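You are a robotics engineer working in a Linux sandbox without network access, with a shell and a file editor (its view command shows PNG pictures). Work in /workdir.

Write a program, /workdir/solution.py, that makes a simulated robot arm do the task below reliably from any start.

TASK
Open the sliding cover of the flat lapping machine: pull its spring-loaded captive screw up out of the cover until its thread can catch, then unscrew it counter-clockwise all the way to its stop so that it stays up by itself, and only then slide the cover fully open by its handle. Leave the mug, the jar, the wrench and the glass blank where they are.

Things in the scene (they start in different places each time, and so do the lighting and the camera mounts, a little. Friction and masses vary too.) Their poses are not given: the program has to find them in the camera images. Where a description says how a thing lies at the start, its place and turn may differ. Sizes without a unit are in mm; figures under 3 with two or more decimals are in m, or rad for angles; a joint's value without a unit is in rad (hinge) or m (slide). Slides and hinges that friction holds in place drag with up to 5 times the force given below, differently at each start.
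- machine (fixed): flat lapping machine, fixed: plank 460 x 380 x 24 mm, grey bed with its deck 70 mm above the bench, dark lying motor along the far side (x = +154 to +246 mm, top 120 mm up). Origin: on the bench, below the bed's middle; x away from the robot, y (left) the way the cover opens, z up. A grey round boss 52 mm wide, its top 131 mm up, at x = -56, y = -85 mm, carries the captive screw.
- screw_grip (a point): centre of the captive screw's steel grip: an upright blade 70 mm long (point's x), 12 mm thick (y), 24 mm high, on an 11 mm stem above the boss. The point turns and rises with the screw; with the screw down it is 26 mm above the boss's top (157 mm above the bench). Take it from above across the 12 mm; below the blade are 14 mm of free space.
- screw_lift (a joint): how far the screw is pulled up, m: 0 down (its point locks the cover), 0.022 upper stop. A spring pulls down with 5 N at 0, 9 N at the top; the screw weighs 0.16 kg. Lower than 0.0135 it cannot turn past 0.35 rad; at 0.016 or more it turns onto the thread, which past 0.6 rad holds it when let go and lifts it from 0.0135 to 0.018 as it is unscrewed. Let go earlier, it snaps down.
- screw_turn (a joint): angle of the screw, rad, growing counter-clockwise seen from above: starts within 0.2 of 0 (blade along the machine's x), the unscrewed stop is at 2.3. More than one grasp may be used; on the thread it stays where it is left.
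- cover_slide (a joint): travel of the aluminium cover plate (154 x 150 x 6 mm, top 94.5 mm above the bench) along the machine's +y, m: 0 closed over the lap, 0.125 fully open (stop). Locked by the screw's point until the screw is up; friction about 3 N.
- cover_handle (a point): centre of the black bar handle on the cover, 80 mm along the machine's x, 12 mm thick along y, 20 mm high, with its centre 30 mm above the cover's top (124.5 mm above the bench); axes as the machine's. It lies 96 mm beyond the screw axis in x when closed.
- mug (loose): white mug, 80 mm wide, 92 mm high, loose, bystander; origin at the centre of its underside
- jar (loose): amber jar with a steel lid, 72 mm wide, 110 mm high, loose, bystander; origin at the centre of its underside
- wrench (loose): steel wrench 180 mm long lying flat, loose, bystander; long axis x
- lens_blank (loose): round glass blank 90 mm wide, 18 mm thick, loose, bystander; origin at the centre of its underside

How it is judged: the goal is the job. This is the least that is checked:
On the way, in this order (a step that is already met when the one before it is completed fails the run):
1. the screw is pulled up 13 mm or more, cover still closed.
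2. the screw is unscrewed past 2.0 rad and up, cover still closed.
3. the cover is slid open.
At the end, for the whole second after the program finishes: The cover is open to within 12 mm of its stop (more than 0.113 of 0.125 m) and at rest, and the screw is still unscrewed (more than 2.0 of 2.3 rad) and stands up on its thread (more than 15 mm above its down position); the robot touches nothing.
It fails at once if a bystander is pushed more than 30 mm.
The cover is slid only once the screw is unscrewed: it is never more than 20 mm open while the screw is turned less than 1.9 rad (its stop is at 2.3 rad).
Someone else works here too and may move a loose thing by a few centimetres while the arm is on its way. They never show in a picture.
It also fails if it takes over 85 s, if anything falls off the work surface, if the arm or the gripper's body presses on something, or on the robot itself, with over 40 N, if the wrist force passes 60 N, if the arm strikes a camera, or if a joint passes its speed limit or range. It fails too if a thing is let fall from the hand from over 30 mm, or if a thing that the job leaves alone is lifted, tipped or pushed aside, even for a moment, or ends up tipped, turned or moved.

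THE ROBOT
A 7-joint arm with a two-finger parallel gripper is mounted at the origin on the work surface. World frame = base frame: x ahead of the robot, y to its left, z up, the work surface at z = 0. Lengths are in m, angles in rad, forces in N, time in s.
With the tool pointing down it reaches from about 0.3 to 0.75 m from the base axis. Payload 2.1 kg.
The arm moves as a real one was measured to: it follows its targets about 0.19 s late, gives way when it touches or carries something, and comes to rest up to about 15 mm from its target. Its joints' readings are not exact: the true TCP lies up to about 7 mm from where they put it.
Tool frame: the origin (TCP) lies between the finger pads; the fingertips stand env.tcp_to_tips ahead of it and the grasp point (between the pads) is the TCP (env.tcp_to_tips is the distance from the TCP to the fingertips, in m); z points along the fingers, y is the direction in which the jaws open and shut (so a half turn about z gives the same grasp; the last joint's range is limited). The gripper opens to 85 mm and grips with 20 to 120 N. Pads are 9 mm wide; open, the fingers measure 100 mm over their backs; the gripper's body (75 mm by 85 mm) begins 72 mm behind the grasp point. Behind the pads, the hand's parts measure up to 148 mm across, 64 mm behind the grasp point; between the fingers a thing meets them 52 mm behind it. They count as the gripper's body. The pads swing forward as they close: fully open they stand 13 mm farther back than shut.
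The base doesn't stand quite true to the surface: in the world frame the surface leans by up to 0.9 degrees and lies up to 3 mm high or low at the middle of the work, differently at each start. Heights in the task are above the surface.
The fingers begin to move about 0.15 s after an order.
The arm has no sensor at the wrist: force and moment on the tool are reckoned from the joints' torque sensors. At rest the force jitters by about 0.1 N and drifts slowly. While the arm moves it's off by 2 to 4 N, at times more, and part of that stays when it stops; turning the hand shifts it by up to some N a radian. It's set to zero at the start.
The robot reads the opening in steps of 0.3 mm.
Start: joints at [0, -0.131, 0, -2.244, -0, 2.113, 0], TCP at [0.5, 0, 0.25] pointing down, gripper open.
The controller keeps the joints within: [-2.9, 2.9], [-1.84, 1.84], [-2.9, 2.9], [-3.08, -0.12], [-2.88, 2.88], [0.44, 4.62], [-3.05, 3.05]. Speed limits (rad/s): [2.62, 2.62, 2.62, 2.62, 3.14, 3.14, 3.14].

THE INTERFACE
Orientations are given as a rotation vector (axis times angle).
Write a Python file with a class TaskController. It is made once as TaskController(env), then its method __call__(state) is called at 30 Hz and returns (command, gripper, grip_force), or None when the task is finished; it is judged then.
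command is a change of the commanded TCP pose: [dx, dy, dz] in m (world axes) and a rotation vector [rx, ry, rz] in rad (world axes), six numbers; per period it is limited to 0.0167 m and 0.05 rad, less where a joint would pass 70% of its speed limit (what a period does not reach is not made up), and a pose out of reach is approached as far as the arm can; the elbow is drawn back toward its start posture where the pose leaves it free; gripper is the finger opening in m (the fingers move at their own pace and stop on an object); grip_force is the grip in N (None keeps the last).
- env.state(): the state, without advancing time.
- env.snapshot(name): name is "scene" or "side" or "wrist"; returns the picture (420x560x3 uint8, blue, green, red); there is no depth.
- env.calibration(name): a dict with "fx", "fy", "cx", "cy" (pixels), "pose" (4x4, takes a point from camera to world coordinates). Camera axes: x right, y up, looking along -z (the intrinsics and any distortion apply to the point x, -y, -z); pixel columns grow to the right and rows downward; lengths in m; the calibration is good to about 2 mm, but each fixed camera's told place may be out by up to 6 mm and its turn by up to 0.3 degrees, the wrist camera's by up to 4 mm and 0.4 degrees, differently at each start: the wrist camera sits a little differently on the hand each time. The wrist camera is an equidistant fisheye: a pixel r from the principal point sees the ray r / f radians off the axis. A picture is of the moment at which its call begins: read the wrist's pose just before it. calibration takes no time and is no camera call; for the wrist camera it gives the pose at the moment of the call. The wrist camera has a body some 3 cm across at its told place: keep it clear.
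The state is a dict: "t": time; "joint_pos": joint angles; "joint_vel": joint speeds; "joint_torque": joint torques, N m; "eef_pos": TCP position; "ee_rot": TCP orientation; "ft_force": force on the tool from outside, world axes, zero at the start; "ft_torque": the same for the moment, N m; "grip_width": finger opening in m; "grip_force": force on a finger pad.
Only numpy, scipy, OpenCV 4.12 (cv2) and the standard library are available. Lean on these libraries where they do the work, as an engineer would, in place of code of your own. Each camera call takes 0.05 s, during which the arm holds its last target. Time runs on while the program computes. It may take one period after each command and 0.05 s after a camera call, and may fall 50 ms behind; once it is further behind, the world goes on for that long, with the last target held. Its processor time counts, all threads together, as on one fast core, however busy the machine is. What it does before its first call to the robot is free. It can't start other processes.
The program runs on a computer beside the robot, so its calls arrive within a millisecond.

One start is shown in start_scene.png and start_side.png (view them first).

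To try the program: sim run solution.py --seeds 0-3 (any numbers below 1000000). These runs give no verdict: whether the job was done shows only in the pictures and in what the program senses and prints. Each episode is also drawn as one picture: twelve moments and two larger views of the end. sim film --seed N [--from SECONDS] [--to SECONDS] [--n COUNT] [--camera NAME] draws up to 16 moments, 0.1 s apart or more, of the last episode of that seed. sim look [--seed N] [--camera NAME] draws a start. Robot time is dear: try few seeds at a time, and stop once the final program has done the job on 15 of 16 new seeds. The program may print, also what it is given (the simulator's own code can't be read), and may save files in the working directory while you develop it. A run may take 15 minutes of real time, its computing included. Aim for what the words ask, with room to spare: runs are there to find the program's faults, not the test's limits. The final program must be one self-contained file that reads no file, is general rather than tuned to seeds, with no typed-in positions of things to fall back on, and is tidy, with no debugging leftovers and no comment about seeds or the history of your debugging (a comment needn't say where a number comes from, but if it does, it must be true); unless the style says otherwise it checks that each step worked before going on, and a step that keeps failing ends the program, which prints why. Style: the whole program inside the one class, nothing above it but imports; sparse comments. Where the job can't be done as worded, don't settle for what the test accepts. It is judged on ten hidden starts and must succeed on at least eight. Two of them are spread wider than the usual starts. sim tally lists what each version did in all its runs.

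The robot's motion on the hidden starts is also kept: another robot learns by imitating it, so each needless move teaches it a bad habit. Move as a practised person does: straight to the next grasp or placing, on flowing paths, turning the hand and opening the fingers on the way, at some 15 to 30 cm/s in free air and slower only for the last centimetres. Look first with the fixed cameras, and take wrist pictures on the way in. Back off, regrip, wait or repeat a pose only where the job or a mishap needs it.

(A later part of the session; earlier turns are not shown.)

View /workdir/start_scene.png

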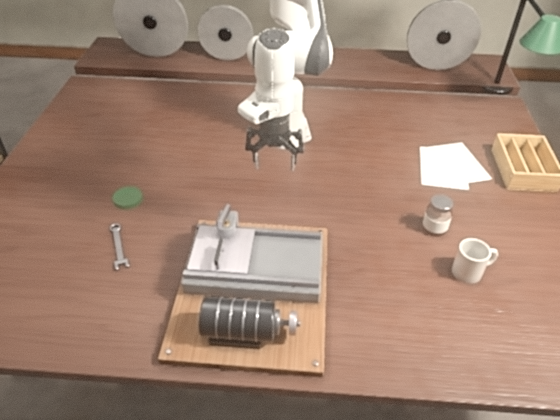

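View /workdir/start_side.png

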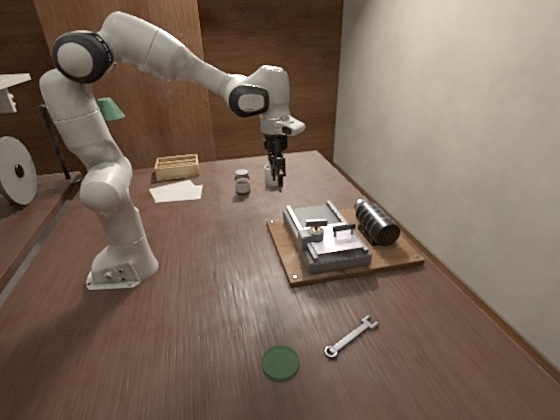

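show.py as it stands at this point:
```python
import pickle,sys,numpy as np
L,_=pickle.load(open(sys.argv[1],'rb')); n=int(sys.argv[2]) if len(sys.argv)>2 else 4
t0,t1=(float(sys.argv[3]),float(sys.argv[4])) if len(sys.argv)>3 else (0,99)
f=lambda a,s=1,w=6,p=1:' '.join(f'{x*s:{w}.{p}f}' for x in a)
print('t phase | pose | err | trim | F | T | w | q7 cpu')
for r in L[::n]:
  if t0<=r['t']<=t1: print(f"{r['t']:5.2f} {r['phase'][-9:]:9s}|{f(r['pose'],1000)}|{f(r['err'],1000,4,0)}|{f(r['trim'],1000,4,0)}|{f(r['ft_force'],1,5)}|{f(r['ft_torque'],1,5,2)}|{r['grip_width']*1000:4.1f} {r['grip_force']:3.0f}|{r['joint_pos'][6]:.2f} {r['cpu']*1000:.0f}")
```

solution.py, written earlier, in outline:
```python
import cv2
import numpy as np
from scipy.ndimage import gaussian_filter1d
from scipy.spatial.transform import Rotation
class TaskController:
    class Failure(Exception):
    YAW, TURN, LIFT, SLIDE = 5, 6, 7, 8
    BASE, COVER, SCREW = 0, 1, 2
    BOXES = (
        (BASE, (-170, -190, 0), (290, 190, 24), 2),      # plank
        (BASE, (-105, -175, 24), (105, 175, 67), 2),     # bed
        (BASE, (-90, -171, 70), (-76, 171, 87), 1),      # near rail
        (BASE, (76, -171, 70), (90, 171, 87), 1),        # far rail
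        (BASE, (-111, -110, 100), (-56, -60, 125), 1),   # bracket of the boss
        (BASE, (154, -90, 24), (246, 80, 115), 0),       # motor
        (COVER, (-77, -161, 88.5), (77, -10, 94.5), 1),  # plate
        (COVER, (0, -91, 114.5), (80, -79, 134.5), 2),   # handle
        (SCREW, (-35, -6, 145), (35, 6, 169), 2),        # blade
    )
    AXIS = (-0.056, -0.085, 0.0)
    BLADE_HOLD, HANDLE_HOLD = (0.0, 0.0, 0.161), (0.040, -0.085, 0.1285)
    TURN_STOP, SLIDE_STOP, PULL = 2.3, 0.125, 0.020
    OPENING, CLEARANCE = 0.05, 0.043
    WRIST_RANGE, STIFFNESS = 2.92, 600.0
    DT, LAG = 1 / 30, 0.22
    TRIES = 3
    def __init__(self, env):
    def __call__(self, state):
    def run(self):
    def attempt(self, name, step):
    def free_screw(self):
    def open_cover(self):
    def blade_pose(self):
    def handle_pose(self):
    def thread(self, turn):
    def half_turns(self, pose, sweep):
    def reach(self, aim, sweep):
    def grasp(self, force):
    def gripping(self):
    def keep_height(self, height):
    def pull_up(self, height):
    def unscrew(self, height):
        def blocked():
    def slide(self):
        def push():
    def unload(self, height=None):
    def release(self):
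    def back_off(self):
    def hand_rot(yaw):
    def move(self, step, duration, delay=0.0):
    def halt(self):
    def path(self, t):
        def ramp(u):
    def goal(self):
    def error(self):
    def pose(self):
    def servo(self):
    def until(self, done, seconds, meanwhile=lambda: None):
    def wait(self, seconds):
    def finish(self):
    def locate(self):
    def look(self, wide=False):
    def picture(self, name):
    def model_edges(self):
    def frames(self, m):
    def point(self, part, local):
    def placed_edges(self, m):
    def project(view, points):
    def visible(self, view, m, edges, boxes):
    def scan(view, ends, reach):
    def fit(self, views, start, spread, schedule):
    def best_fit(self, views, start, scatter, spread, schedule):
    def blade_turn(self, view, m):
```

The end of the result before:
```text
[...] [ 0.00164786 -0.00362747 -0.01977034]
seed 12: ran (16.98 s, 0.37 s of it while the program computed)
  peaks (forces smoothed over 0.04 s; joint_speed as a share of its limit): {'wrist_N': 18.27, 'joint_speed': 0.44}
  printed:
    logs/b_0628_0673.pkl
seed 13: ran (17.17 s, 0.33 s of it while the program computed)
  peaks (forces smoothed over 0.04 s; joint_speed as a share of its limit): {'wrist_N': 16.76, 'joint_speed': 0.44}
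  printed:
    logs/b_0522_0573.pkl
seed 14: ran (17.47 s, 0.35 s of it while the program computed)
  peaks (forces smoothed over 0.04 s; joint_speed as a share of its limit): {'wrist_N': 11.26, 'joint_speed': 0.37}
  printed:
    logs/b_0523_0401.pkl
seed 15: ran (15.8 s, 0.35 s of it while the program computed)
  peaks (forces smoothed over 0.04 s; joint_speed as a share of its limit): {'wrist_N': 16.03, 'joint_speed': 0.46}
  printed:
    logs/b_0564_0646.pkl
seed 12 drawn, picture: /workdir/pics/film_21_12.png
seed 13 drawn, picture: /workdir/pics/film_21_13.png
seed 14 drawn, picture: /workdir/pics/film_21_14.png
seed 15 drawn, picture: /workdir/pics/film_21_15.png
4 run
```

```bash
cd /workdir; python3 show.py logs/b_0628_0673.pkl 3; cat > pics.py <<'E'
import sys,pickle,cv2,numpy as np
from solution import TaskController as T
class Env:
    def state(s): return {'eef_pos':np.zeros(3)}
c=T(Env()); rows=[]
for f in sys.argv[1:]:
    L,P=pickle.load(open(f,'rb')); row=[]
    for n,t,v,_ in [p for p in P if p[0]=='wrist'][1:4]:
        m=[r for r in L if r['t']>=t][0]['machine']
        E=c.placed_edges(m); ok=c.visible(v,m,E,c.BOXES); z=2
        im=cv2.resize(v['image'],None,fx=z,fy=z,interpolation=cv2.INTER_CUBIC)
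        for (a,b),k in zip((c.project(v,E[ok])+.5)*z-.5,c.parts[ok]):
            a,b=a+(b-a)*.3,a+(b-a)*.7
            cv2.line(im,tuple(np.int32(a*16)),tuple(np.int32(b*16)),[(0,255,0),(255,0,0),(0,0,255)][k],1,cv2.LINE_AA,4)
        row.append(im[160:660,250:1000])
    rows.append(np.hstack(row))
cv2.imwrite('a.png',np.vstack(rows))
E
python3 pics.py logs/b_*
```

View /workdir/a.png

```text
t phase | pose | err | trim | F | T | w | q7 cpu
 0.00          | 500.5    0.0  251.0   -0.0|   0    0    0   -0    2    0|   0    0    0   -0    0    0|  0.0   0.0   0.0| 0.00  0.00  0.00|85.3   0|0.00 436
 0.62 ach/until| 500.5    0.0  251.0    0.0|  -0    0   -0    0    2   -0|  -0    0   -0    0    0    0| -0.2  -0.2  -0.1| 0.00 -0.04  0.03|85.3   0|-0.00 0
 0.72 ach/until| 500.5    0.0  251.0    0.0|  -0    0   -0   -0    2   -0|  -0    0   -0    0    1    0| -0.2  -0.2  -0.3|-0.02 -0.04  0.03|83.7   0|-0.00 0
 0.82 ach/until| 500.5    0.1  251.0   -0.0|   0    0   -0    0    2   -0|   0    0   -0    0    1   -0| -0.3  -0.2  -0.1|-0.02 -0.06  0.05|69.2   0|0.00 0
 0.92 ach/until| 500.7    1.9  250.6   -9.1|   1    1   -0    0    1    3|   0    0   -0    0    1    0| -1.3  -1.4  -0.6|-0.09 -0.14  0.14|54.1   0|0.01 0
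 1.02 ach/until| 502.9    9.4  249.3  -34.1|   3    1   -1    2   -1    8|   0    0   -0    0    1    1| -2.5  -1.5  -1.2|-0.24 -0.31  0.33|50.1   0|0.05 0
 1.12 ach/until| 509.1   24.3  246.9  -71.8|   5    0   -2    3   -0    9|   0    0   -0    0    1    2| -4.2  -0.6   0.1|-0.17 -0.81  0.68|50.1   0|0.12 0
 1.22 ach/until| 518.3   44.9  242.7 -116.6|   6   -1   -3    3    2    4|   0    0   -0    0    1    2| -2.3  -1.1  -1.2|-0.03 -0.39  0.30|50.1   0|0.20 0
 1.32 ach/until| 528.2   66.6  236.7 -160.4|   7   -2   -3    1    1   -6|   1    0   -1    0    1    2| -0.7   0.7   0.7| 0.14 -0.30  0.17|50.1   0|0.29 0
 1.47 ach/until| 540.5   91.1  225.3 -210.5|   8   -2   -1   -3   -3  -19|   1   -0   -1    0    1    1| -0.8   1.8  -0.7|-0.16 -0.24  0.24|50.1   0|0.38 0
 1.57 ach/until| 545.5   98.1  217.5 -228.3|   8   -1    1   -5   -7  -23|   1   -0   -1    0    1   -2| -1.5   0.1   0.6| 0.26 -0.49  0.23|50.1   0|0.41 0
 1.67 ach/until| 548.9   99.8  209.2 -240.2|   6    0    1   -6   -8  -19|   2   -0   -1   -0    1   -6| -2.2  -0.4   1.8| 0.32 -0.68  0.30|50.1   0|0.42 0
 1.77 ach/until| 551.2  100.1  200.8 -249.3|   4    0    2   -7  -10  -11|   3    0   -1   -0    1   -8| -3.0   0.1   0.3| 0.03 -0.73  0.47|50.1   0|0.43 0
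 1.87 ach/until| 553.5  100.4  192.8 -258.6|   2    0    1   -9  -10   -5|   3    0   -1   -0    0  -10| -2.0   0.1   1.2| 0.13 -0.64  0.35|50.1   0|0.44 0
 1.97 ach/until| 555.5  100.7  185.0 -266.6|  -0    0   -0  -10  -11   -2|   3    0   -1   -1    0  -10| -1.6   1.0   0.8|-0.10 -0.50  0.35|50.1   0|0.44 0
 2.07 ach/until| 556.8  101.1  177.8 -271.5|  -2    0   -1  -10  -12   -2|   3    0   -1   -1   -0  -11| -1.3   0.4   1.0| 0.07 -0.52  0.27|50.1   0|0.45 0
 2.17 ach/until| 557.3  101.3  172.0 -273.9|  -2    0   -1  -11  -13   -1|   3    0   -1   -2   -1  -11| -1.6   1.0   0.4|-0.12 -0.51  0.36|50.1   0|0.45 0
 2.27 ach/until| 557.3  101.6  168.6 -275.1|  -2   -0   -1  -10  -14    1|   2    0   -1   -2   -2  -11| -2.3   1.4   0.9|-0.12 -0.76  0.54|50.1   0|0.45 0
 2.37 ach/until| 557.1  101.8  167.5 -275.7|  -2   -0   -1  -10  -14    1|   2    0   -1   -4   -4  -10| -3.2   0.3   1.8| 0.19 -0.92  0.50|50.1   0|0.45 0
 2.47 asp/until| 557.3  102.2  167.4 -276.1|  -2   -1   -1  -10  -13    2|   2    0   -1   -5   -6  -10| -3.0   0.6   1.7| 0.09 -0.89  0.52|50.1   0|0.45 1
 2.57 asp/until| 557.6  102.5  167.2 -276.4|  -3   -1   -1  -10  -11    2|   2    0   -1   -5   -6  -10| -2.7   0.3   1.2| 0.10 -0.81  0.45|50.1   0|0.46 0
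 2.67 asp/until| 557.5  102.7  166.8 -276.4|  -3   -1   -1   -9  -10    2|   2    0   -1   -5   -6  -10| -2.8   0.4   1.3| 0.11 -0.83  0.47|44.0   0|0.46 1
 2.77 asp/until| 557.4  102.8  166.6 -276.4|  -2   -1   -1   -9  -10    2|   2    0   -1   -5   -6  -10| -2.8   0.3   1.1| 0.09 -0.78  0.44|29.1   0|0.46 0
 2.87 asp/until| 557.4  102.7  166.5 -276.4|  -2   -1   -0   -9  -10    2|   2    0   -1   -5   -6  -10| -3.8  -3.2   4.0|-1.50 -0.25  0.53|14.0   3|0.46 0
 2.97 _up/until| 557.0  101.4  166.9 -274.2|  -2    0   -1   -4   -9   -0|   2    0   -1   -5   -6  -10| -1.6  -0.3   1.9|-0.51 -0.02  0.26| 8.2 102|0.46 0
 3.07 _up/until| 557.0  101.4  166.9 -274.3|  -2    0   -1   -3   -9   -0|   2    0   -1   -5   -6  -10| -1.7  -0.1   3.0|-0.20  0.03  0.23| 8.2 102|0.46 0
 3.17 _up/until| 557.0  101.4  167.0 -274.2|  -2    0   -1   -3   -9   -0|   2    0   -1   -5   -6  -10| -1.6   0.1   1.2|-0.12 -0.05  0.21| 8.2 102|0.46 0
 3.27 _up/until| 557.1  101.4  167.2 -274.1|  -2    0    1   -3   -8   -0|   2    0   -1   -5   -6  -10| -0.9   0.6  -3.8|-0.08 -0.35  0.24| 8.2 101|0.46 0
 3.37 _up/until| 557.2  101.5  167.6 -274.0|  -2    0    7   -3   -8   -0|   2    0   -1   -5   -6  -10| -1.6   0.4  -7.3|-0.07 -0.27  0.27| 8.2 101|0.46 0
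 3.47 _up/until| 557.1  101.5  170.4 -273.8|  -2    0   17   -3   -6   -1|   2    0   -1   -5   -6  -10| -2.0   0.6  -8.7|-0.22 -0.30  0.35| 8.2 101|0.46 0
 3.57 _up/until| 557.0  101.5  175.8 -273.5|  -2    0   22   -2   -5   -1|   2    0   -1   -5   -6  -10| -1.9   1.6  -9.4|-0.47 -0.28  0.47| 8.2 101|0.46 0
 3.67 _up/until| 556.9  101.5  180.2 -273.3|  -2    0   23   -2   -4   -1|   2    0   -1   -5   -6  -10| -0.8   1.7  -9.3|-0.36 -0.21  0.32| 8.2 100|0.46 0
 3.77 _up/until| 556.8  101.5  181.8 -273.1|  -2    0   23   -2   -2   -1|   2    0   -1   -5   -6  -10| -0.4   1.5 -10.8|-0.49 -0.04  0.26| 8.2 100|0.46 0
 3.87 _up/until| 556.8  101.5  181.8 -273.1|  -2    0   25   -2   -2   -1|   2    0   -1   -5   -6  -10| -0.1   1.7 -10.9|-0.47 -0.08  0.26| 8.2 100|0.46 0
 3.97 _up/until| 556.8  101.5  181.8 -273.0|  -2    0   26   -1   -2   -1|   2    0   -1   -5   -6  -10| -0.3   1.6 -11.1|-0.47 -0.09  0.28| 8.2 100|0.46 0
 4.07 _up/until| 556.8  101.5  181.9 -273.0|  -2   -0   28   -1   -2   -2|   2    0   -1   -5   -6  -10| -0.1   1.8 -11.5|-0.47 -0.12  0.28| 8.2 100|0.46 0
 4.17 _up/until| 556.9  101.6  182.4 -272.9|  -2   -0   29   -1   -3   -2|   2    0   -1   -5   -6  -10| -0.6   1.6 -11.5|-0.44 -0.13  0.31| 8.2 100|0.46 0
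 4.27 _up/until| 556.9  101.6  183.4 -272.8|  -2   -0   29   -1   -4   -2|   2    0   -1   -5   -6  -10| -0.4   1.8 -11.4|-0.43 -0.07  0.27| 8.2 100|0.46 0
 4.37 rew/until| 556.9  101.6  184.5 -272.8|  -2   -0   29   -0   -4   -2|   2    0   -1   -5   -6  -10| -0.3   1.9 -12.0|-0.46 -0.05  0.27| 8.2 100|0.46 0
 4.47 rew/until| 556.8  101.6  185.6 -272.7|  -2   -0   28    0   -4   -2|   2    0   -1   -5   -6  -10| -0.5   1.9 -11.7|-0.42 -0.20  0.35| 8.2 100|0.46 0
 4.57 rew/until| 556.8  101.6  186.4 -272.6|  -2   -0   27    0   -4   -2|   2    0   -1   -5   -6  -10| -1.4   1.9 -12.2|-0.52 -0.34  0.46| 8.2 100|0.46 0
 4.67 rew/until| 556.8  101.7  186.8 -271.4|  -2   -0   27    0   -4   -1|   2    0   -1   -5   -6  -10| -1.2   1.3 -12.2|-0.82 -0.39  0.47| 8.2 100|0.46 0
 4.77 rew/until| 556.8  101.7  186.9 -249.4|  -2   -0   27    0   -4   -5|   2    0   -1   -5   -6  -10| -0.5   2.3 -12.0|-0.80 -0.30  0.37| 8.2 100|0.43 0
 4.87 rew/until| 556.8  101.7  186.9 -196.1|  -2   -0   27    0   -4  -11|   2    0   -1   -5   -6  -10| -1.7   0.2 -11.7|-0.14 -0.62  0.30| 8.2 100|0.38 1
 4.97 rew/until| 556.8  101.9  187.0 -116.0|  -2   -0   27    0   -4  -12|   2    0   -1   -5   -6  -10| -1.3   0.5 -11.0| 0.01 -0.52  0.23| 8.2 100|0.30 0
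 5.07 rew/until| 556.8  102.0  187.0  -20.4|  -2   -0   27    0   -4   -7|   2    0   -1   -5   -6  -10| -0.8   0.8 -11.0| 0.09 -0.38  0.12| 8.2 100|0.21 0
 5.17 rew/until| 556.8  102.2  187.0   82.1|  -2   -1   27    0   -4   -2|   2    0   -1   -5   -6  -10| -1.4   1.7 -11.2|-0.03 -0.48  0.25| 8.2 100|0.10 0
 5.27 rew/until| 556.8  102.4  187.0  187.5|  -2   -1   27    0   -4   -0|   2    0   -1   -5   -6  -10| -0.5   1.3 -10.8| 0.04 -0.36  0.12| 8.2 100|-0.00 0
 5.37 rew/until| 556.7  102.6  187.0  294.0|  -2   -1   27    0   -4    1|   2    0   -1   -5   -6  -10| -0.7  -0.2 -11.6| 0.09 -0.35  0.10| 8.2 100|-0.11 0
 5.47 rew/until| 556.6  102.8  187.0  401.1|  -2   -1   27    0   -5    1|   2    0   -1   -5   -6  -10| -0.9   0.2 -10.8| 0.02 -0.39  0.16| 8.2 100|-0.21 0
 5.57 rew/until| 556.5  103.0  187.0  508.4|  -2   -2   27    0   -5    1|   2    0   -1   -5   -6  -10| -1.0  -0.1 -11.0|-0.08 -0.39  0.17| 8.2 100|-0.32 0
 5.67 rew/until| 556.4  103.2  187.0  615.8|  -1   -2   27    0   -5    1|   2    0   -1   -5   -6  -10| -0.4  -0.0 -11.8|-0.37 -0.32  0.07| 8.2 100|-0.43 0
 5.77 rew/until| 556.3  103.4  187.0  723.3|  -1   -2   27    0   -5    1|   2    0   -1   -5   -6  -10| -1.6   0.0 -11.3|-0.41 -0.51  0.21| 8.2 100|-0.54 0
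 5.87 rew/until| 556.2  103.6  187.0  830.7|  -1   -2   27    0   -6    1|   2    0   -1   -5   -6  -10| -0.8  -1.4 -10.7|-0.12 -0.31  0.18| 8.2 100|-0.64 0
 5.97 rew/until| 556.0  103.7  187.0  938.2|  -1   -2   27    0   -6    1|   2    0   -1   -5   -6  -10|  0.4   0.3 -10.0|-0.36  0.08 -0.16| 8.2 100|-0.75 0
 6.07 rew/until| 555.8  103.8  187.0 1045.6|  -1   -2   27    0   -7    1|   2    0   -1   -5   -6  -10|  1.2   0.2 -10.9|-0.49  0.25 -0.29| 8.2 100|-0.86 0
 6.17 rew/until| 555.7  103.9  187.0 1153.0|  -1   -2   27   -0   -7    1|   2    0   -1   -5   -6  -10| -1.4  -0.6 -10.1|-0.23 -0.17  0.14| 8.2 100|-0.96 0
 6.27 rew/until| 555.5  104.0  187.0 1260.4|  -0   -2   27   -0   -8    1|   2    0   -1   -5   -6  -10| -1.1  -1.4 -11.3|-0.21 -0.22  0.20| 8.2 100|-1.07 0
 6.37 rew/until| 555.3  104.0  187.0 1367.8|  -0   -2   27   -0   -8    1|   2    0   -1   -5   -6  -10| -0.1  -1.7 -11.1|-0.15  0.10  0.13| 8.2 100|-1.18 0
 6.47 rew/until| 555.1  104.1  187.1 1475.2|  -0   -3   27   -0   -9    1|   2    0   -1   -5   -6  -10| -0.2  -1.1 -10.4|-0.21  0.28  0.06| 8.2 100|-1.29 0
 6.57 rew/until| 554.9  104.1  187.0 1582.6|   0   -3   27   -0  -10    1|   2    0   -1   -5   -6  -10| -2.0  -1.8 -10.5|-0.14 -0.11  0.27| 8.2  99|-1.39 0
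 6.67 rew/until| 554.7  104.1  187.1 1689.9|   0   -3   27   -1  -10    2|   2    0   -1   -5   -6  -10| -0.6  -1.6 -10.2|-0.20  0.30  0.17| 8.2 100|-1.50 0
 6.77 rew/until| 554.5  104.0  187.1 1795.4|   1   -2   27   -1  -11    3|   2    0   -1   -5   -6  -10| -1.1  -0.8  -8.7|-0.36  0.51  0.06| 8.2 100|-1.61 0
 6.87 rew/until| 554.3  104.0  187.0 1892.5|   1   -2   27   -0  -12   11|   2    0   -1   -5   -6  -10| -1.2  -1.1 -10.7|-0.35  0.27  0.11| 8.2 100|-1.70 0
 6.97 rew/until| 554.1  103.9  187.1 1974.0|   1   -2   27   -0  -12   21|   2    0   -1   -5   -6  -10|  0.9   0.4  -9.6|-0.68  0.89 -0.11| 8.2 100|-1.78 1
 7.07 rew/until| 554.0  103.8  187.0 2037.0|   1   -2   27   -0  -13   27|   2    0   -1   -5   -6  -10| -0.1   0.3 -10.2|-0.74  0.61 -0.11| 8.2 100|-1.85 0
 7.17 rew/until| 553.9  103.8  187.0 2084.2|   1   -2   27   -0  -13   29|   2    0   -1   -5   -6  -10| -1.3  -0.8 -10.7|-0.48  0.31  0.09| 8.2 100|-1.89 0
 7.27 oad/until| 553.9  103.7  187.1 2120.7|   1   -2   27    0  -13   97|   2    0   -1   -5   -6  -10| -1.8  -0.4 -10.1|-0.62  0.26 -0.24| 8.2 100|-1.93 0
 7.37 oad/until| 553.9  103.7  187.1 2147.3|   1   -2   27    0  -13   70|   2    0   -1   -5   -6  -10| -2.4  -0.8  -9.8|-0.51  0.25 -0.41| 8.2 100|-1.96 0
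 7.47 oad/until| 553.8  103.7  186.9 2153.9|   1   -2   27    0  -13   64|   2    0   -1   -5   -6  -10| -0.6  -0.9  -9.0|-0.38 -0.06 -0.45| 8.2 100|-1.96 0
 7.57 oad/until| 553.6  103.6  185.0 2141.0|   1   -2   25    0  -13   66|   2    0   -1   -5   -6  -10|  1.8  -1.0  -7.5|-0.38 -0.50 -0.22| 8.2 100|-1.95 0
 7.67 oad/until| 553.8  103.6  183.7 2123.1|   0   -1    9   -0  -12   27|   2    0   -1   -5   -6  -10| -3.1  -1.1   3.4|-0.56  1.02 -0.08| 8.2 101|-1.93 0
 7.77 oad/until| 553.8  103.6  183.7 2117.4|   0    0    0   -0  -12    4|   2    0   -1   -5   -6  -10| -3.1  -1.1   3.3|-0.54  0.98 -0.01| 8.2 101|-1.93 0
 7.87 ase/until| 553.8  103.6  183.7 2115.9|   0    0    0   -0  -12    5|   2    0   -1   -5   -6  -10| -3.1  -0.8   3.5|-0.44  1.02  0.01| 8.2 101|-1.93 0
 7.97 ase/until| 553.7  103.6  183.7 2115.4|   0    0    0   -0  -12    5|   2    0   -1   -5   -6  -10| -1.9  -0.4  -0.4|-0.25  0.71 -0.04| 9.8  62|-1.93 0
 8.07 ase/until| 553.8  103.7  183.5 2115.4|   0    0    0   -0  -12    5|   2    0   -1   -5   -7  -10|  0.8  -1.2   1.7| 0.02  0.39  0.21|24.1   0|-1.93 0
 8.17 ase/until| 554.0  103.7  183.6 2115.4|  -0    0    0   -0  -11    5|   2    0   -1   -5   -9   -9|  0.7  -0.9   1.5| 0.06  0.37  0.20|39.2   0|-1.93 0
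 8.27 ase/until| 554.2  103.7  183.7 2115.3|  -0   -0    0   -1  -10    5|   1    0   -1   -5  -11   -8|  0.6  -0.9   1.1| 0.05  0.29  0.17|49.8   0|-1.93 0
 8.37 ase/until| 554.4  103.7  184.2 2115.2|  -1    0    1   -1   -9    6|   1    0   -1   -5  -11   -7|  0.1  -1.1   0.0| 0.12  0.13  0.19|50.1   0|-1.93 0
 8.47 ach/until| 556.3  103.9  188.4 2115.1|  -2   -0    2   -2   -1    6|   1    0   -1   -5  -12   -6|  0.9  -0.4  -2.1|-0.02  0.04  0.08|50.1   0|-1.93 0
 8.57 ach/until| 559.2  104.4  198.0 2115.3|  -5   -1    5   -3   11    5|   0    0   -1   -6  -11   -4|  0.5   0.7  -1.4|-0.20 -0.10 -0.09|50.1   0|-1.93 1
 8.67 ach/until| 560.6  104.7  210.2 2118.1|  -7   -1    6   -3   18    3|  -1   -0   -1   -6  -11   -4| -0.4  -0.1  -0.1|-0.07 -0.14 -0.00|50.1   0|-1.93 0
 8.77 ach/until| 562.5  104.6  220.3 2144.9|  -7   -1    4   -3   24  -10|  -1   -0   -0   -6  -11   -4| -0.0   0.1   0.2|-0.08  0.03  0.00|50.1   0|-1.96 0
 8.87 ach/until| 566.1  103.5  226.0 2205.5|  -5   -1    1   -4   28  -24|  -2   -1   -0   -6  -10   -5| -2.5   0.6  -0.5|-0.18 -0.50 -0.22|50.1   0|-2.02 0
 8.97 ach/until| 572.1  101.1  229.2 2298.9|  -1   -1   -2   -4   31  -31|  -2   -1   -1   -6   -9   -6| -1.1   0.7   0.6|-0.28  0.07 -0.14|50.1   0|-2.12 1
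 9.07 ach/until| 582.0   98.4  230.9 2414.8|   2   -1   -4   -4   32  -28|  -2   -1   -1   -6   -9   -6| -1.0   1.5   0.8|-0.39  0.04 -0.23|50.1   0|-2.24 0
 9.17 ach/until| 595.2   95.2  231.3 2540.6|   4   -1   -4   -6   32  -19|  -2   -1   -2   -6   -9   -6| -0.1  -0.5   0.8|-0.07  0.18  0.10|50.1   0|-2.38 0
 9.27 ach/until| 609.7   91.4  230.2 2664.8|   5   -0   -3   -7   30   -9|  -2   -1   -3   -6   -9   -6|  0.2   0.5   1.0|-0.32  0.09 -0.07|50.1   0|-2.51 0
 9.37 ach/until| 623.5   87.5  228.1 2772.4|   6    1   -1   -8   28   10|  -2   -1   -3   -6   -8   -6| -0.1   0.8   0.1|-0.38 -0.10 -0.19|50.1   0|-2.63 0
 9.52 ach/until| 638.7   83.8  223.4 2877.3|   5    1    3   -8   25   35|  -1   -1   -3   -6   -8   -5|  1.4  -0.5   0.8|-0.23  0.17  0.13|50.1   0|-2.74 0
 9.62 ach/until| 643.5   83.2  219.0 2909.3|   5    1    5   -8   23   41|  -1   -1   -3   -6   -7   -3|  1.1   0.9   2.0|-0.59  0.11 -0.06|50.1   0|-2.77 0
 9.72 ach/until| 643.1   83.4  210.6 2925.5|   6    0    6   -6   11   34|  -0   -0   -3   -7   -7    3|  0.2   0.5   1.8|-0.51  0.24 -0.00|50.1   0|-2.79 0
 9.82 ach/until| 642.6   83.7  199.2 2934.0|   7    0    5   -3   -0   25|   1   -0   -2   -7   -6    8|  0.5   0.6   1.6|-0.39  0.29  0.10|50.1   0|-2.80 0
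 9.92 ach/until| 645.0   84.0  184.7 2939.7|   5   -0    3   -3   -3   18|   2   -1   -2   -7   -7   12|  0.4  -0.1   2.2|-0.41  0.19  0.06|50.1   0|-2.80 0
10.02 ach/until| 647.3   84.3  167.6 2944.4|   3   -1    3   -3   -5   12|   3   -1   -2   -7   -7   15|  0.2   1.2   0.6|-0.55  0.03 -0.12|50.1   0|-2.80 1
10.12 ach/until| 648.8   84.5  151.4 2948.5|   2   -1    4   -2   -8    7|   3   -1   -2   -7   -7   17|  1.1   0.3  -0.8|-0.24  0.11  0.09|50.1   0|-2.81 0
10.22 ach/until| 649.6   84.7  139.5 2951.7|   1   -1    4   -2  -11    4|   4   -1   -2   -7   -7   18|  1.6   1.8  -0.5|-0.60  0.28  0.07|50.1   0|-2.81 0
10.32 ach/until| 650.0   84.8  133.5 2954.0|   1   -1    4   -2  -13    1|   4   -1   -2   -7   -7   18|  2.3   1.2  -0.4|-0.42  0.46  0.27|50.1   0|-2.81 0
10.42 ach/until| 650.0   84.8  132.4 2955.6|   1   -1    4   -2  -13   -0|   4   -1   -2   -7   -9   18|  1.4   0.8   0.7|-0.44  0.32  0.14|50.1   0|-2.81 0
10.52 ach/until| 650.4   84.9  132.6 2956.5|   0   -1    4   -3  -12   -1|   4   -2   -1   -8  -11   18|  1.1   0.9   0.4|-0.36  0.23  0.11|50.1   0|-2.81 0
10.62 ach/until| 650.9   84.9  132.7 2956.9|  -0   -1    4   -3  -10   -1|   4   -2   -0   -8  -13   18|  1.0   0.9   0.1|-0.34  0.17  0.08|50.1   0|-2.82 1
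10.72 ach/until| 651.4   85.0  132.9 2957.0|  -1   -1    3   -3   -8   -2|   4   -2    0   -9  -15   17|  0.9   0.7   0.4|-0.35  0.16  0.06|50.1   0|-2.82 0
10.82 ach/until| 651.8   85.1  133.0 2957.0|  -1   -1    3   -3   -6   -2|   4   -2    1   -9  -16   17|  0.4  -0.0   0.5|-0.22  0.08  0.06|50.1   0|-2.82 0
10.92 ach/until| 652.2   85.0  133.3 2956.9|  -2   -1    3   -4   -5   -1|   3   -3    2  -10  -17   17| -0.0  -0.5   0.2|-0.09 -0.03  0.02|50.1   0|-2.82 0
11.02 asp/until| 652.5   84.8  133.7 2956.7|  -2   -1    3   -3   -4   -1|   3   -3    2  -10  -17   17| -0.4  -0.3  -0.1|-0.08 -0.13 -0.05|50.1   0|-2.82 0
11.12 asp/until| 652.8   84.4  134.4 2956.2|  -2   -1    2   -3   -3   -1|   3   -3    2  -10  -17   17|  0.1   0.4  -0.4|-0.15 -0.11 -0.05|50.1   0|-2.82 0
11.22 asp/until| 653.0   84.2  135.0 2955.9|  -2   -1    1   -3   -2   -0|   3   -3    2  -10  -17   17| -0.1  -0.4  -1.2| 0.16 -0.20  0.00|39.2   0|-2.82 0
11.32 asp/until| 653.1   84.0  135.3 2955.7|  -2   -0    1   -3   -1   -0|   3   -3    2  -10  -17   17| -0.3  -0.5  -0.9| 0.13 -0.19 -0.00|24.1   0|-2.82 0
11.42 ide/until| 653.3   83.4  135.5 2956.2|  -3    0    1   -2   -1   -1|   3   -3    2  -10  -17   17| -4.4   4.0   3.9| 1.65  1.61  0.10| 9.8  53|-2.82 0
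11.52 ide/until| 653.1   83.5  135.6 2957.1|  -2    0    1   -1   -1   -2|   3   -3    2  -10  -17   17| -0.2  -0.4  -0.3|-0.12  0.24  0.10| 9.5  62|-2.82 0
11.62 ide/until| 653.1   83.5  135.6 2957.1|  -2    0    1   -1   -0   -2|   3   -3    2  -10  -17   17| -0.3  -0.2  -0.1|-0.13  0.26  0.08| 9.5  62|-2.82 0
11.72 ide/until| 653.1   83.6  135.6 2957.4|  -2    0    1   -1   -0   -2|   3   -3    2  -10  -17   17|  0.1  -1.7  -0.1|-0.59  0.19  0.06| 9.5  62|-2.82 0
11.82 ide/until| 653.1   83.9  135.6 2959.9|  -2    3    1    1   -0   -4|   3   -3    2  -10  -17   17|  0.2  -4.4   0.4|-1.39  0.17  0.04| 9.5  62|-2.82 0
11.92 ide/until| 653.1   84.2  135.7 2965.5|  -1    9    1    7    1  -10|   3   -3    2  -10  -17   17| -0.5  -8.3   0.0|-2.53  0.39 -0.05| 9.5  61|-2.82 0
12.02 ide/until| 653.3   85.2  135.7 2967.6|   1   18    0   15    2  -12|   3   -3    2  -10  -17   17|  0.3 -12.0  -1.5|-2.96  0.55  0.11| 9.5  62|-2.81 0
12.12 ide/until| 654.4   91.3  135.7 2967.3|   3   26    0   18    5  -12|   3   -3    2  -10  -17   17| -1.8 -13.6  -1.9|-2.60  0.72  0.12| 9.5  62|-2.80 0
12.22 ide/until| 656.5  102.7  135.7 2967.7|   3   30    0   20    8  -12|   3   -3    2  -10  -17   17| -0.8 -14.1  -2.3|-2.62  0.55  0.14| 9.5  62|-2.78 0
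12.32 ide/until| 659.1  117.0  135.7 2968.4|   4   30    0   22    9  -13|   3   -3    2  -10  -17   17| -0.4 -13.2  -1.1|-2.90  0.65  0.10| 9.5  62|-2.76 0
12.42 ide/until| 661.9  132.2  135.7 2969.0|   3   30    0   23    9  -14|   3   -3    2  -10  -17   17| -1.8 -12.0  -1.3|-3.05  0.27 -0.23| 9.5  62|-2.73 0
12.52 ide/until| 664.7  147.0  135.6 2969.4|   4   29    0   23    9  -14|   3   -3    2  -10  -17   17| -0.4 -12.6  -0.8|-2.82  0.65  0.07| 9.5  62|-2.71 0
12.62 ide/until| 667.2  160.7  135.6 2969.5|   4   29    0   24    8  -14|   3   -3    2  -10  -17   17| -1.2 -10.9  -1.8|-2.95  0.44 -0.16| 9.5  62|-2.69 0
12.72 ide/until| 669.5  173.5  135.6 2969.5|   4   29    0   24    7  -14|   3   -3    2  -10  -17   17| -2.1 -10.9  -1.3|-3.00  0.36 -0.26| 9.5  62|-2.68 0
12.82 ide/until| 671.7  185.2  135.5 2969.7|   4   30    0   24    6  -14|   3   -3    2  -10  -17   17| -1.2 -11.1  -1.2|-2.62  0.62 -0.03| 9.5  62|-2.66 1
12.92 ide/until| 673.4  194.3  135.5 2970.1|   4   31    0   24    6  -15|   3   -3    2  -10  -17   17| -1.6 -10.5  -0.2|-2.57  0.68 -0.09| 9.5  62|-2.65 1
13.02 ide/until| 674.4  199.7  135.5 2970.5|   4   30    0   24    5  -15|   3   -3    2  -10  -17   17| -1.9  -9.5   0.0|-2.60  0.83 -0.12| 9.5  62|-2.65 0
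13.12 ide/until| 674.9  202.5  135.5 2970.7|   4   29    0   24    4  -15|   3   -3    2  -10  -17   17| -3.0  -9.4   0.2|-2.59  0.77 -0.23| 9.5  62|-2.64 0
13.22 ide/until| 675.3  204.4  135.5 2970.7|   4   29    0   25    3  -15|   3   -3    2  -10  -17   17| -3.6  -9.8  -0.2|-2.50  0.74 -0.23| 9.5  62|-2.64 0
13.32 ide/until| 675.6  206.4  135.5 2970.7|   4   30    0   25    2  -15|   3   -3    2  -10  -17   17| -3.4  -9.2  -0.1|-2.64  0.77 -0.27| 9.5  62|-2.64 0
13.42 ide/until| 675.9  208.0  135.5 2970.5|   4   31    0   26    1  -15|   3   -3    2  -10  -17   17| -3.3 -11.1  -0.8|-3.02  0.89 -0.21| 9.5  62|-2.64 0
13.52 ide/until| 675.9  208.1  135.5 2969.9|   4   33    0   29   -2  -14|   3   -3    2  -10  -17   17| -4.4 -12.1   0.3|-3.23  0.92 -0.26| 9.5  63|-2.63 0
13.62 ide/until| 676.0  208.2  135.5 2969.3|   5   36    0   32   -4  -14|   3   -3    2  -10  -17   17| -4.6 -13.2   0.8|-3.36  1.12 -0.19| 9.5  63|-2.63 0
13.72 ide/until| 676.0  208.3  135.5 2968.6|   5   38    0   35   -7  -13|   3   -3    2  -10  -17   17| -5.6 -14.4   0.8|-3.55  1.11 -0.22| 9.5  63|-2.63 0
13.82 ide/until| 676.0  208.4  135.6 2968.0|   6   41    0   37   -9  -13|   3   -3    2  -10  -17   17| -5.6 -15.0   1.3|-3.90  1.27 -0.21| 9.5  64|-2.63 0
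13.92 oad/until| 676.0  208.5  135.6 2967.3|   7   48    0   40  -12  -12|   3   -3    2  -10  -17   17| -6.0 -16.3   1.7|-4.14  1.42 -0.16| 9.5  64|-2.63 0
14.02 oad/until| 676.0  208.4  135.6 2966.8|   7   48   -0   43  -14  -11|   3   -3    2  -10  -17   17| -6.4 -16.2   2.1|-3.99  1.58 -0.14| 9.5  64|-2.63 0
14.12 oad/until| 676.1  207.8  135.5 2966.0|   7   49    0   44  -14  -11|   3   -3    2  -10  -17   17| -7.8  -8.6   4.3|-1.97  2.00 -0.20| 9.5  64|-2.63 0
14.22 oad/until| 676.1  207.1  135.4 2965.8|   5   37    0   38  -14   -7|   3   -3    2  -10  -17   17| -4.9  -0.8   2.1| 0.16  1.12 -0.24| 9.5  63|-2.63 0
14.32 oad/until| 676.0  207.0  135.4 2967.1|   1    8    0   27  -11   -1|   3   -3    2  -10  -17   17| -4.2   1.4   1.4| 0.34  0.89 -0.29| 9.5  63|-2.64 0
14.42 ase/until| 676.0  207.0  135.4 2968.0|   0    1    0   23   -8   -0|   3   -3    2  -10  -17   17| -3.3   1.0   1.2| 0.24  0.86 -0.20| 9.5  62|-2.65 0
14.52 ase/until| 676.0  207.0  135.4 2968.4|   0    1    0   23   -7   -1|   3   -3    2  -10  -17   17| -3.1   0.5   1.5| 0.17  0.82 -0.19| 9.5  62|-2.65 0
14.62 ase/until| 676.2  207.0  135.1 2969.4|  -0    1    1   22   -5   -2|   3   -3    2  -10  -17   17| -0.2   0.8   0.7|-0.42  0.19 -0.03|15.4   0|-2.65 0
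14.72 ase/until| 678.2  206.8  135.5 2972.1|  -2    2    0   20    1   -5|   3   -3    2   -8  -17   16|  0.6   1.0   0.8|-0.40  0.10 -0.02|30.5   0|-2.65 0
14.82 ase/until| 679.1  206.2  135.8 2973.2|  -3    2   -0   20    4   -6|   2   -2    2   -4  -17   15|  0.8   0.6   0.7|-0.33  0.17  0.06|45.3   0|-2.65 0
14.92 ase/until| 679.5  205.9  136.1 2973.7|  -3    3   -1   20    5   -6|   2   -2    2   -1  -16   14|  0.3   0.7   0.3|-0.39  0.09 -0.03|50.1   0|-2.66 0
15.02 ver/until| 680.2  205.8  138.7 2973.7|  -4    3   -1   19    8   -6|   1   -1    2    0  -16   13|  0.6   0.2  -0.9|-0.19  0.11  0.06|50.1   0|-2.66 0
15.12 ver/until| 682.1  206.4  146.1 2973.6|  -6    2   -1   16   18   -6|  -0   -1    2    1  -15   11|  0.5   0.3  -2.4| 0.13 -0.06  0.06|50.1   0|-2.66 0
15.22 ver/until| 683.3  206.8  157.5 2973.0|  -7    2    1   12   28   -5|  -2   -0    2    1  -15   10|  0.0   0.1  -1.4| 0.10 -0.19 -0.02|50.1   0|-2.66 0
15.32 ver/until| 682.5  206.8  169.4 2972.0|  -7    2    2   10   32   -4|  -3   -0    2    1  -14    9|  1.2  -0.3  -0.4| 0.14  0.20  0.25|50.1   0|-2.66 0
15.47 until    | 681.6  206.8  179.9 2970.7|  -6    2   -1    8   35   -3|  -4    0    2    2  -13    9|  1.8   2.1  -0.2|-0.40  0.33  0.11|50.1   0|-2.66 0
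```

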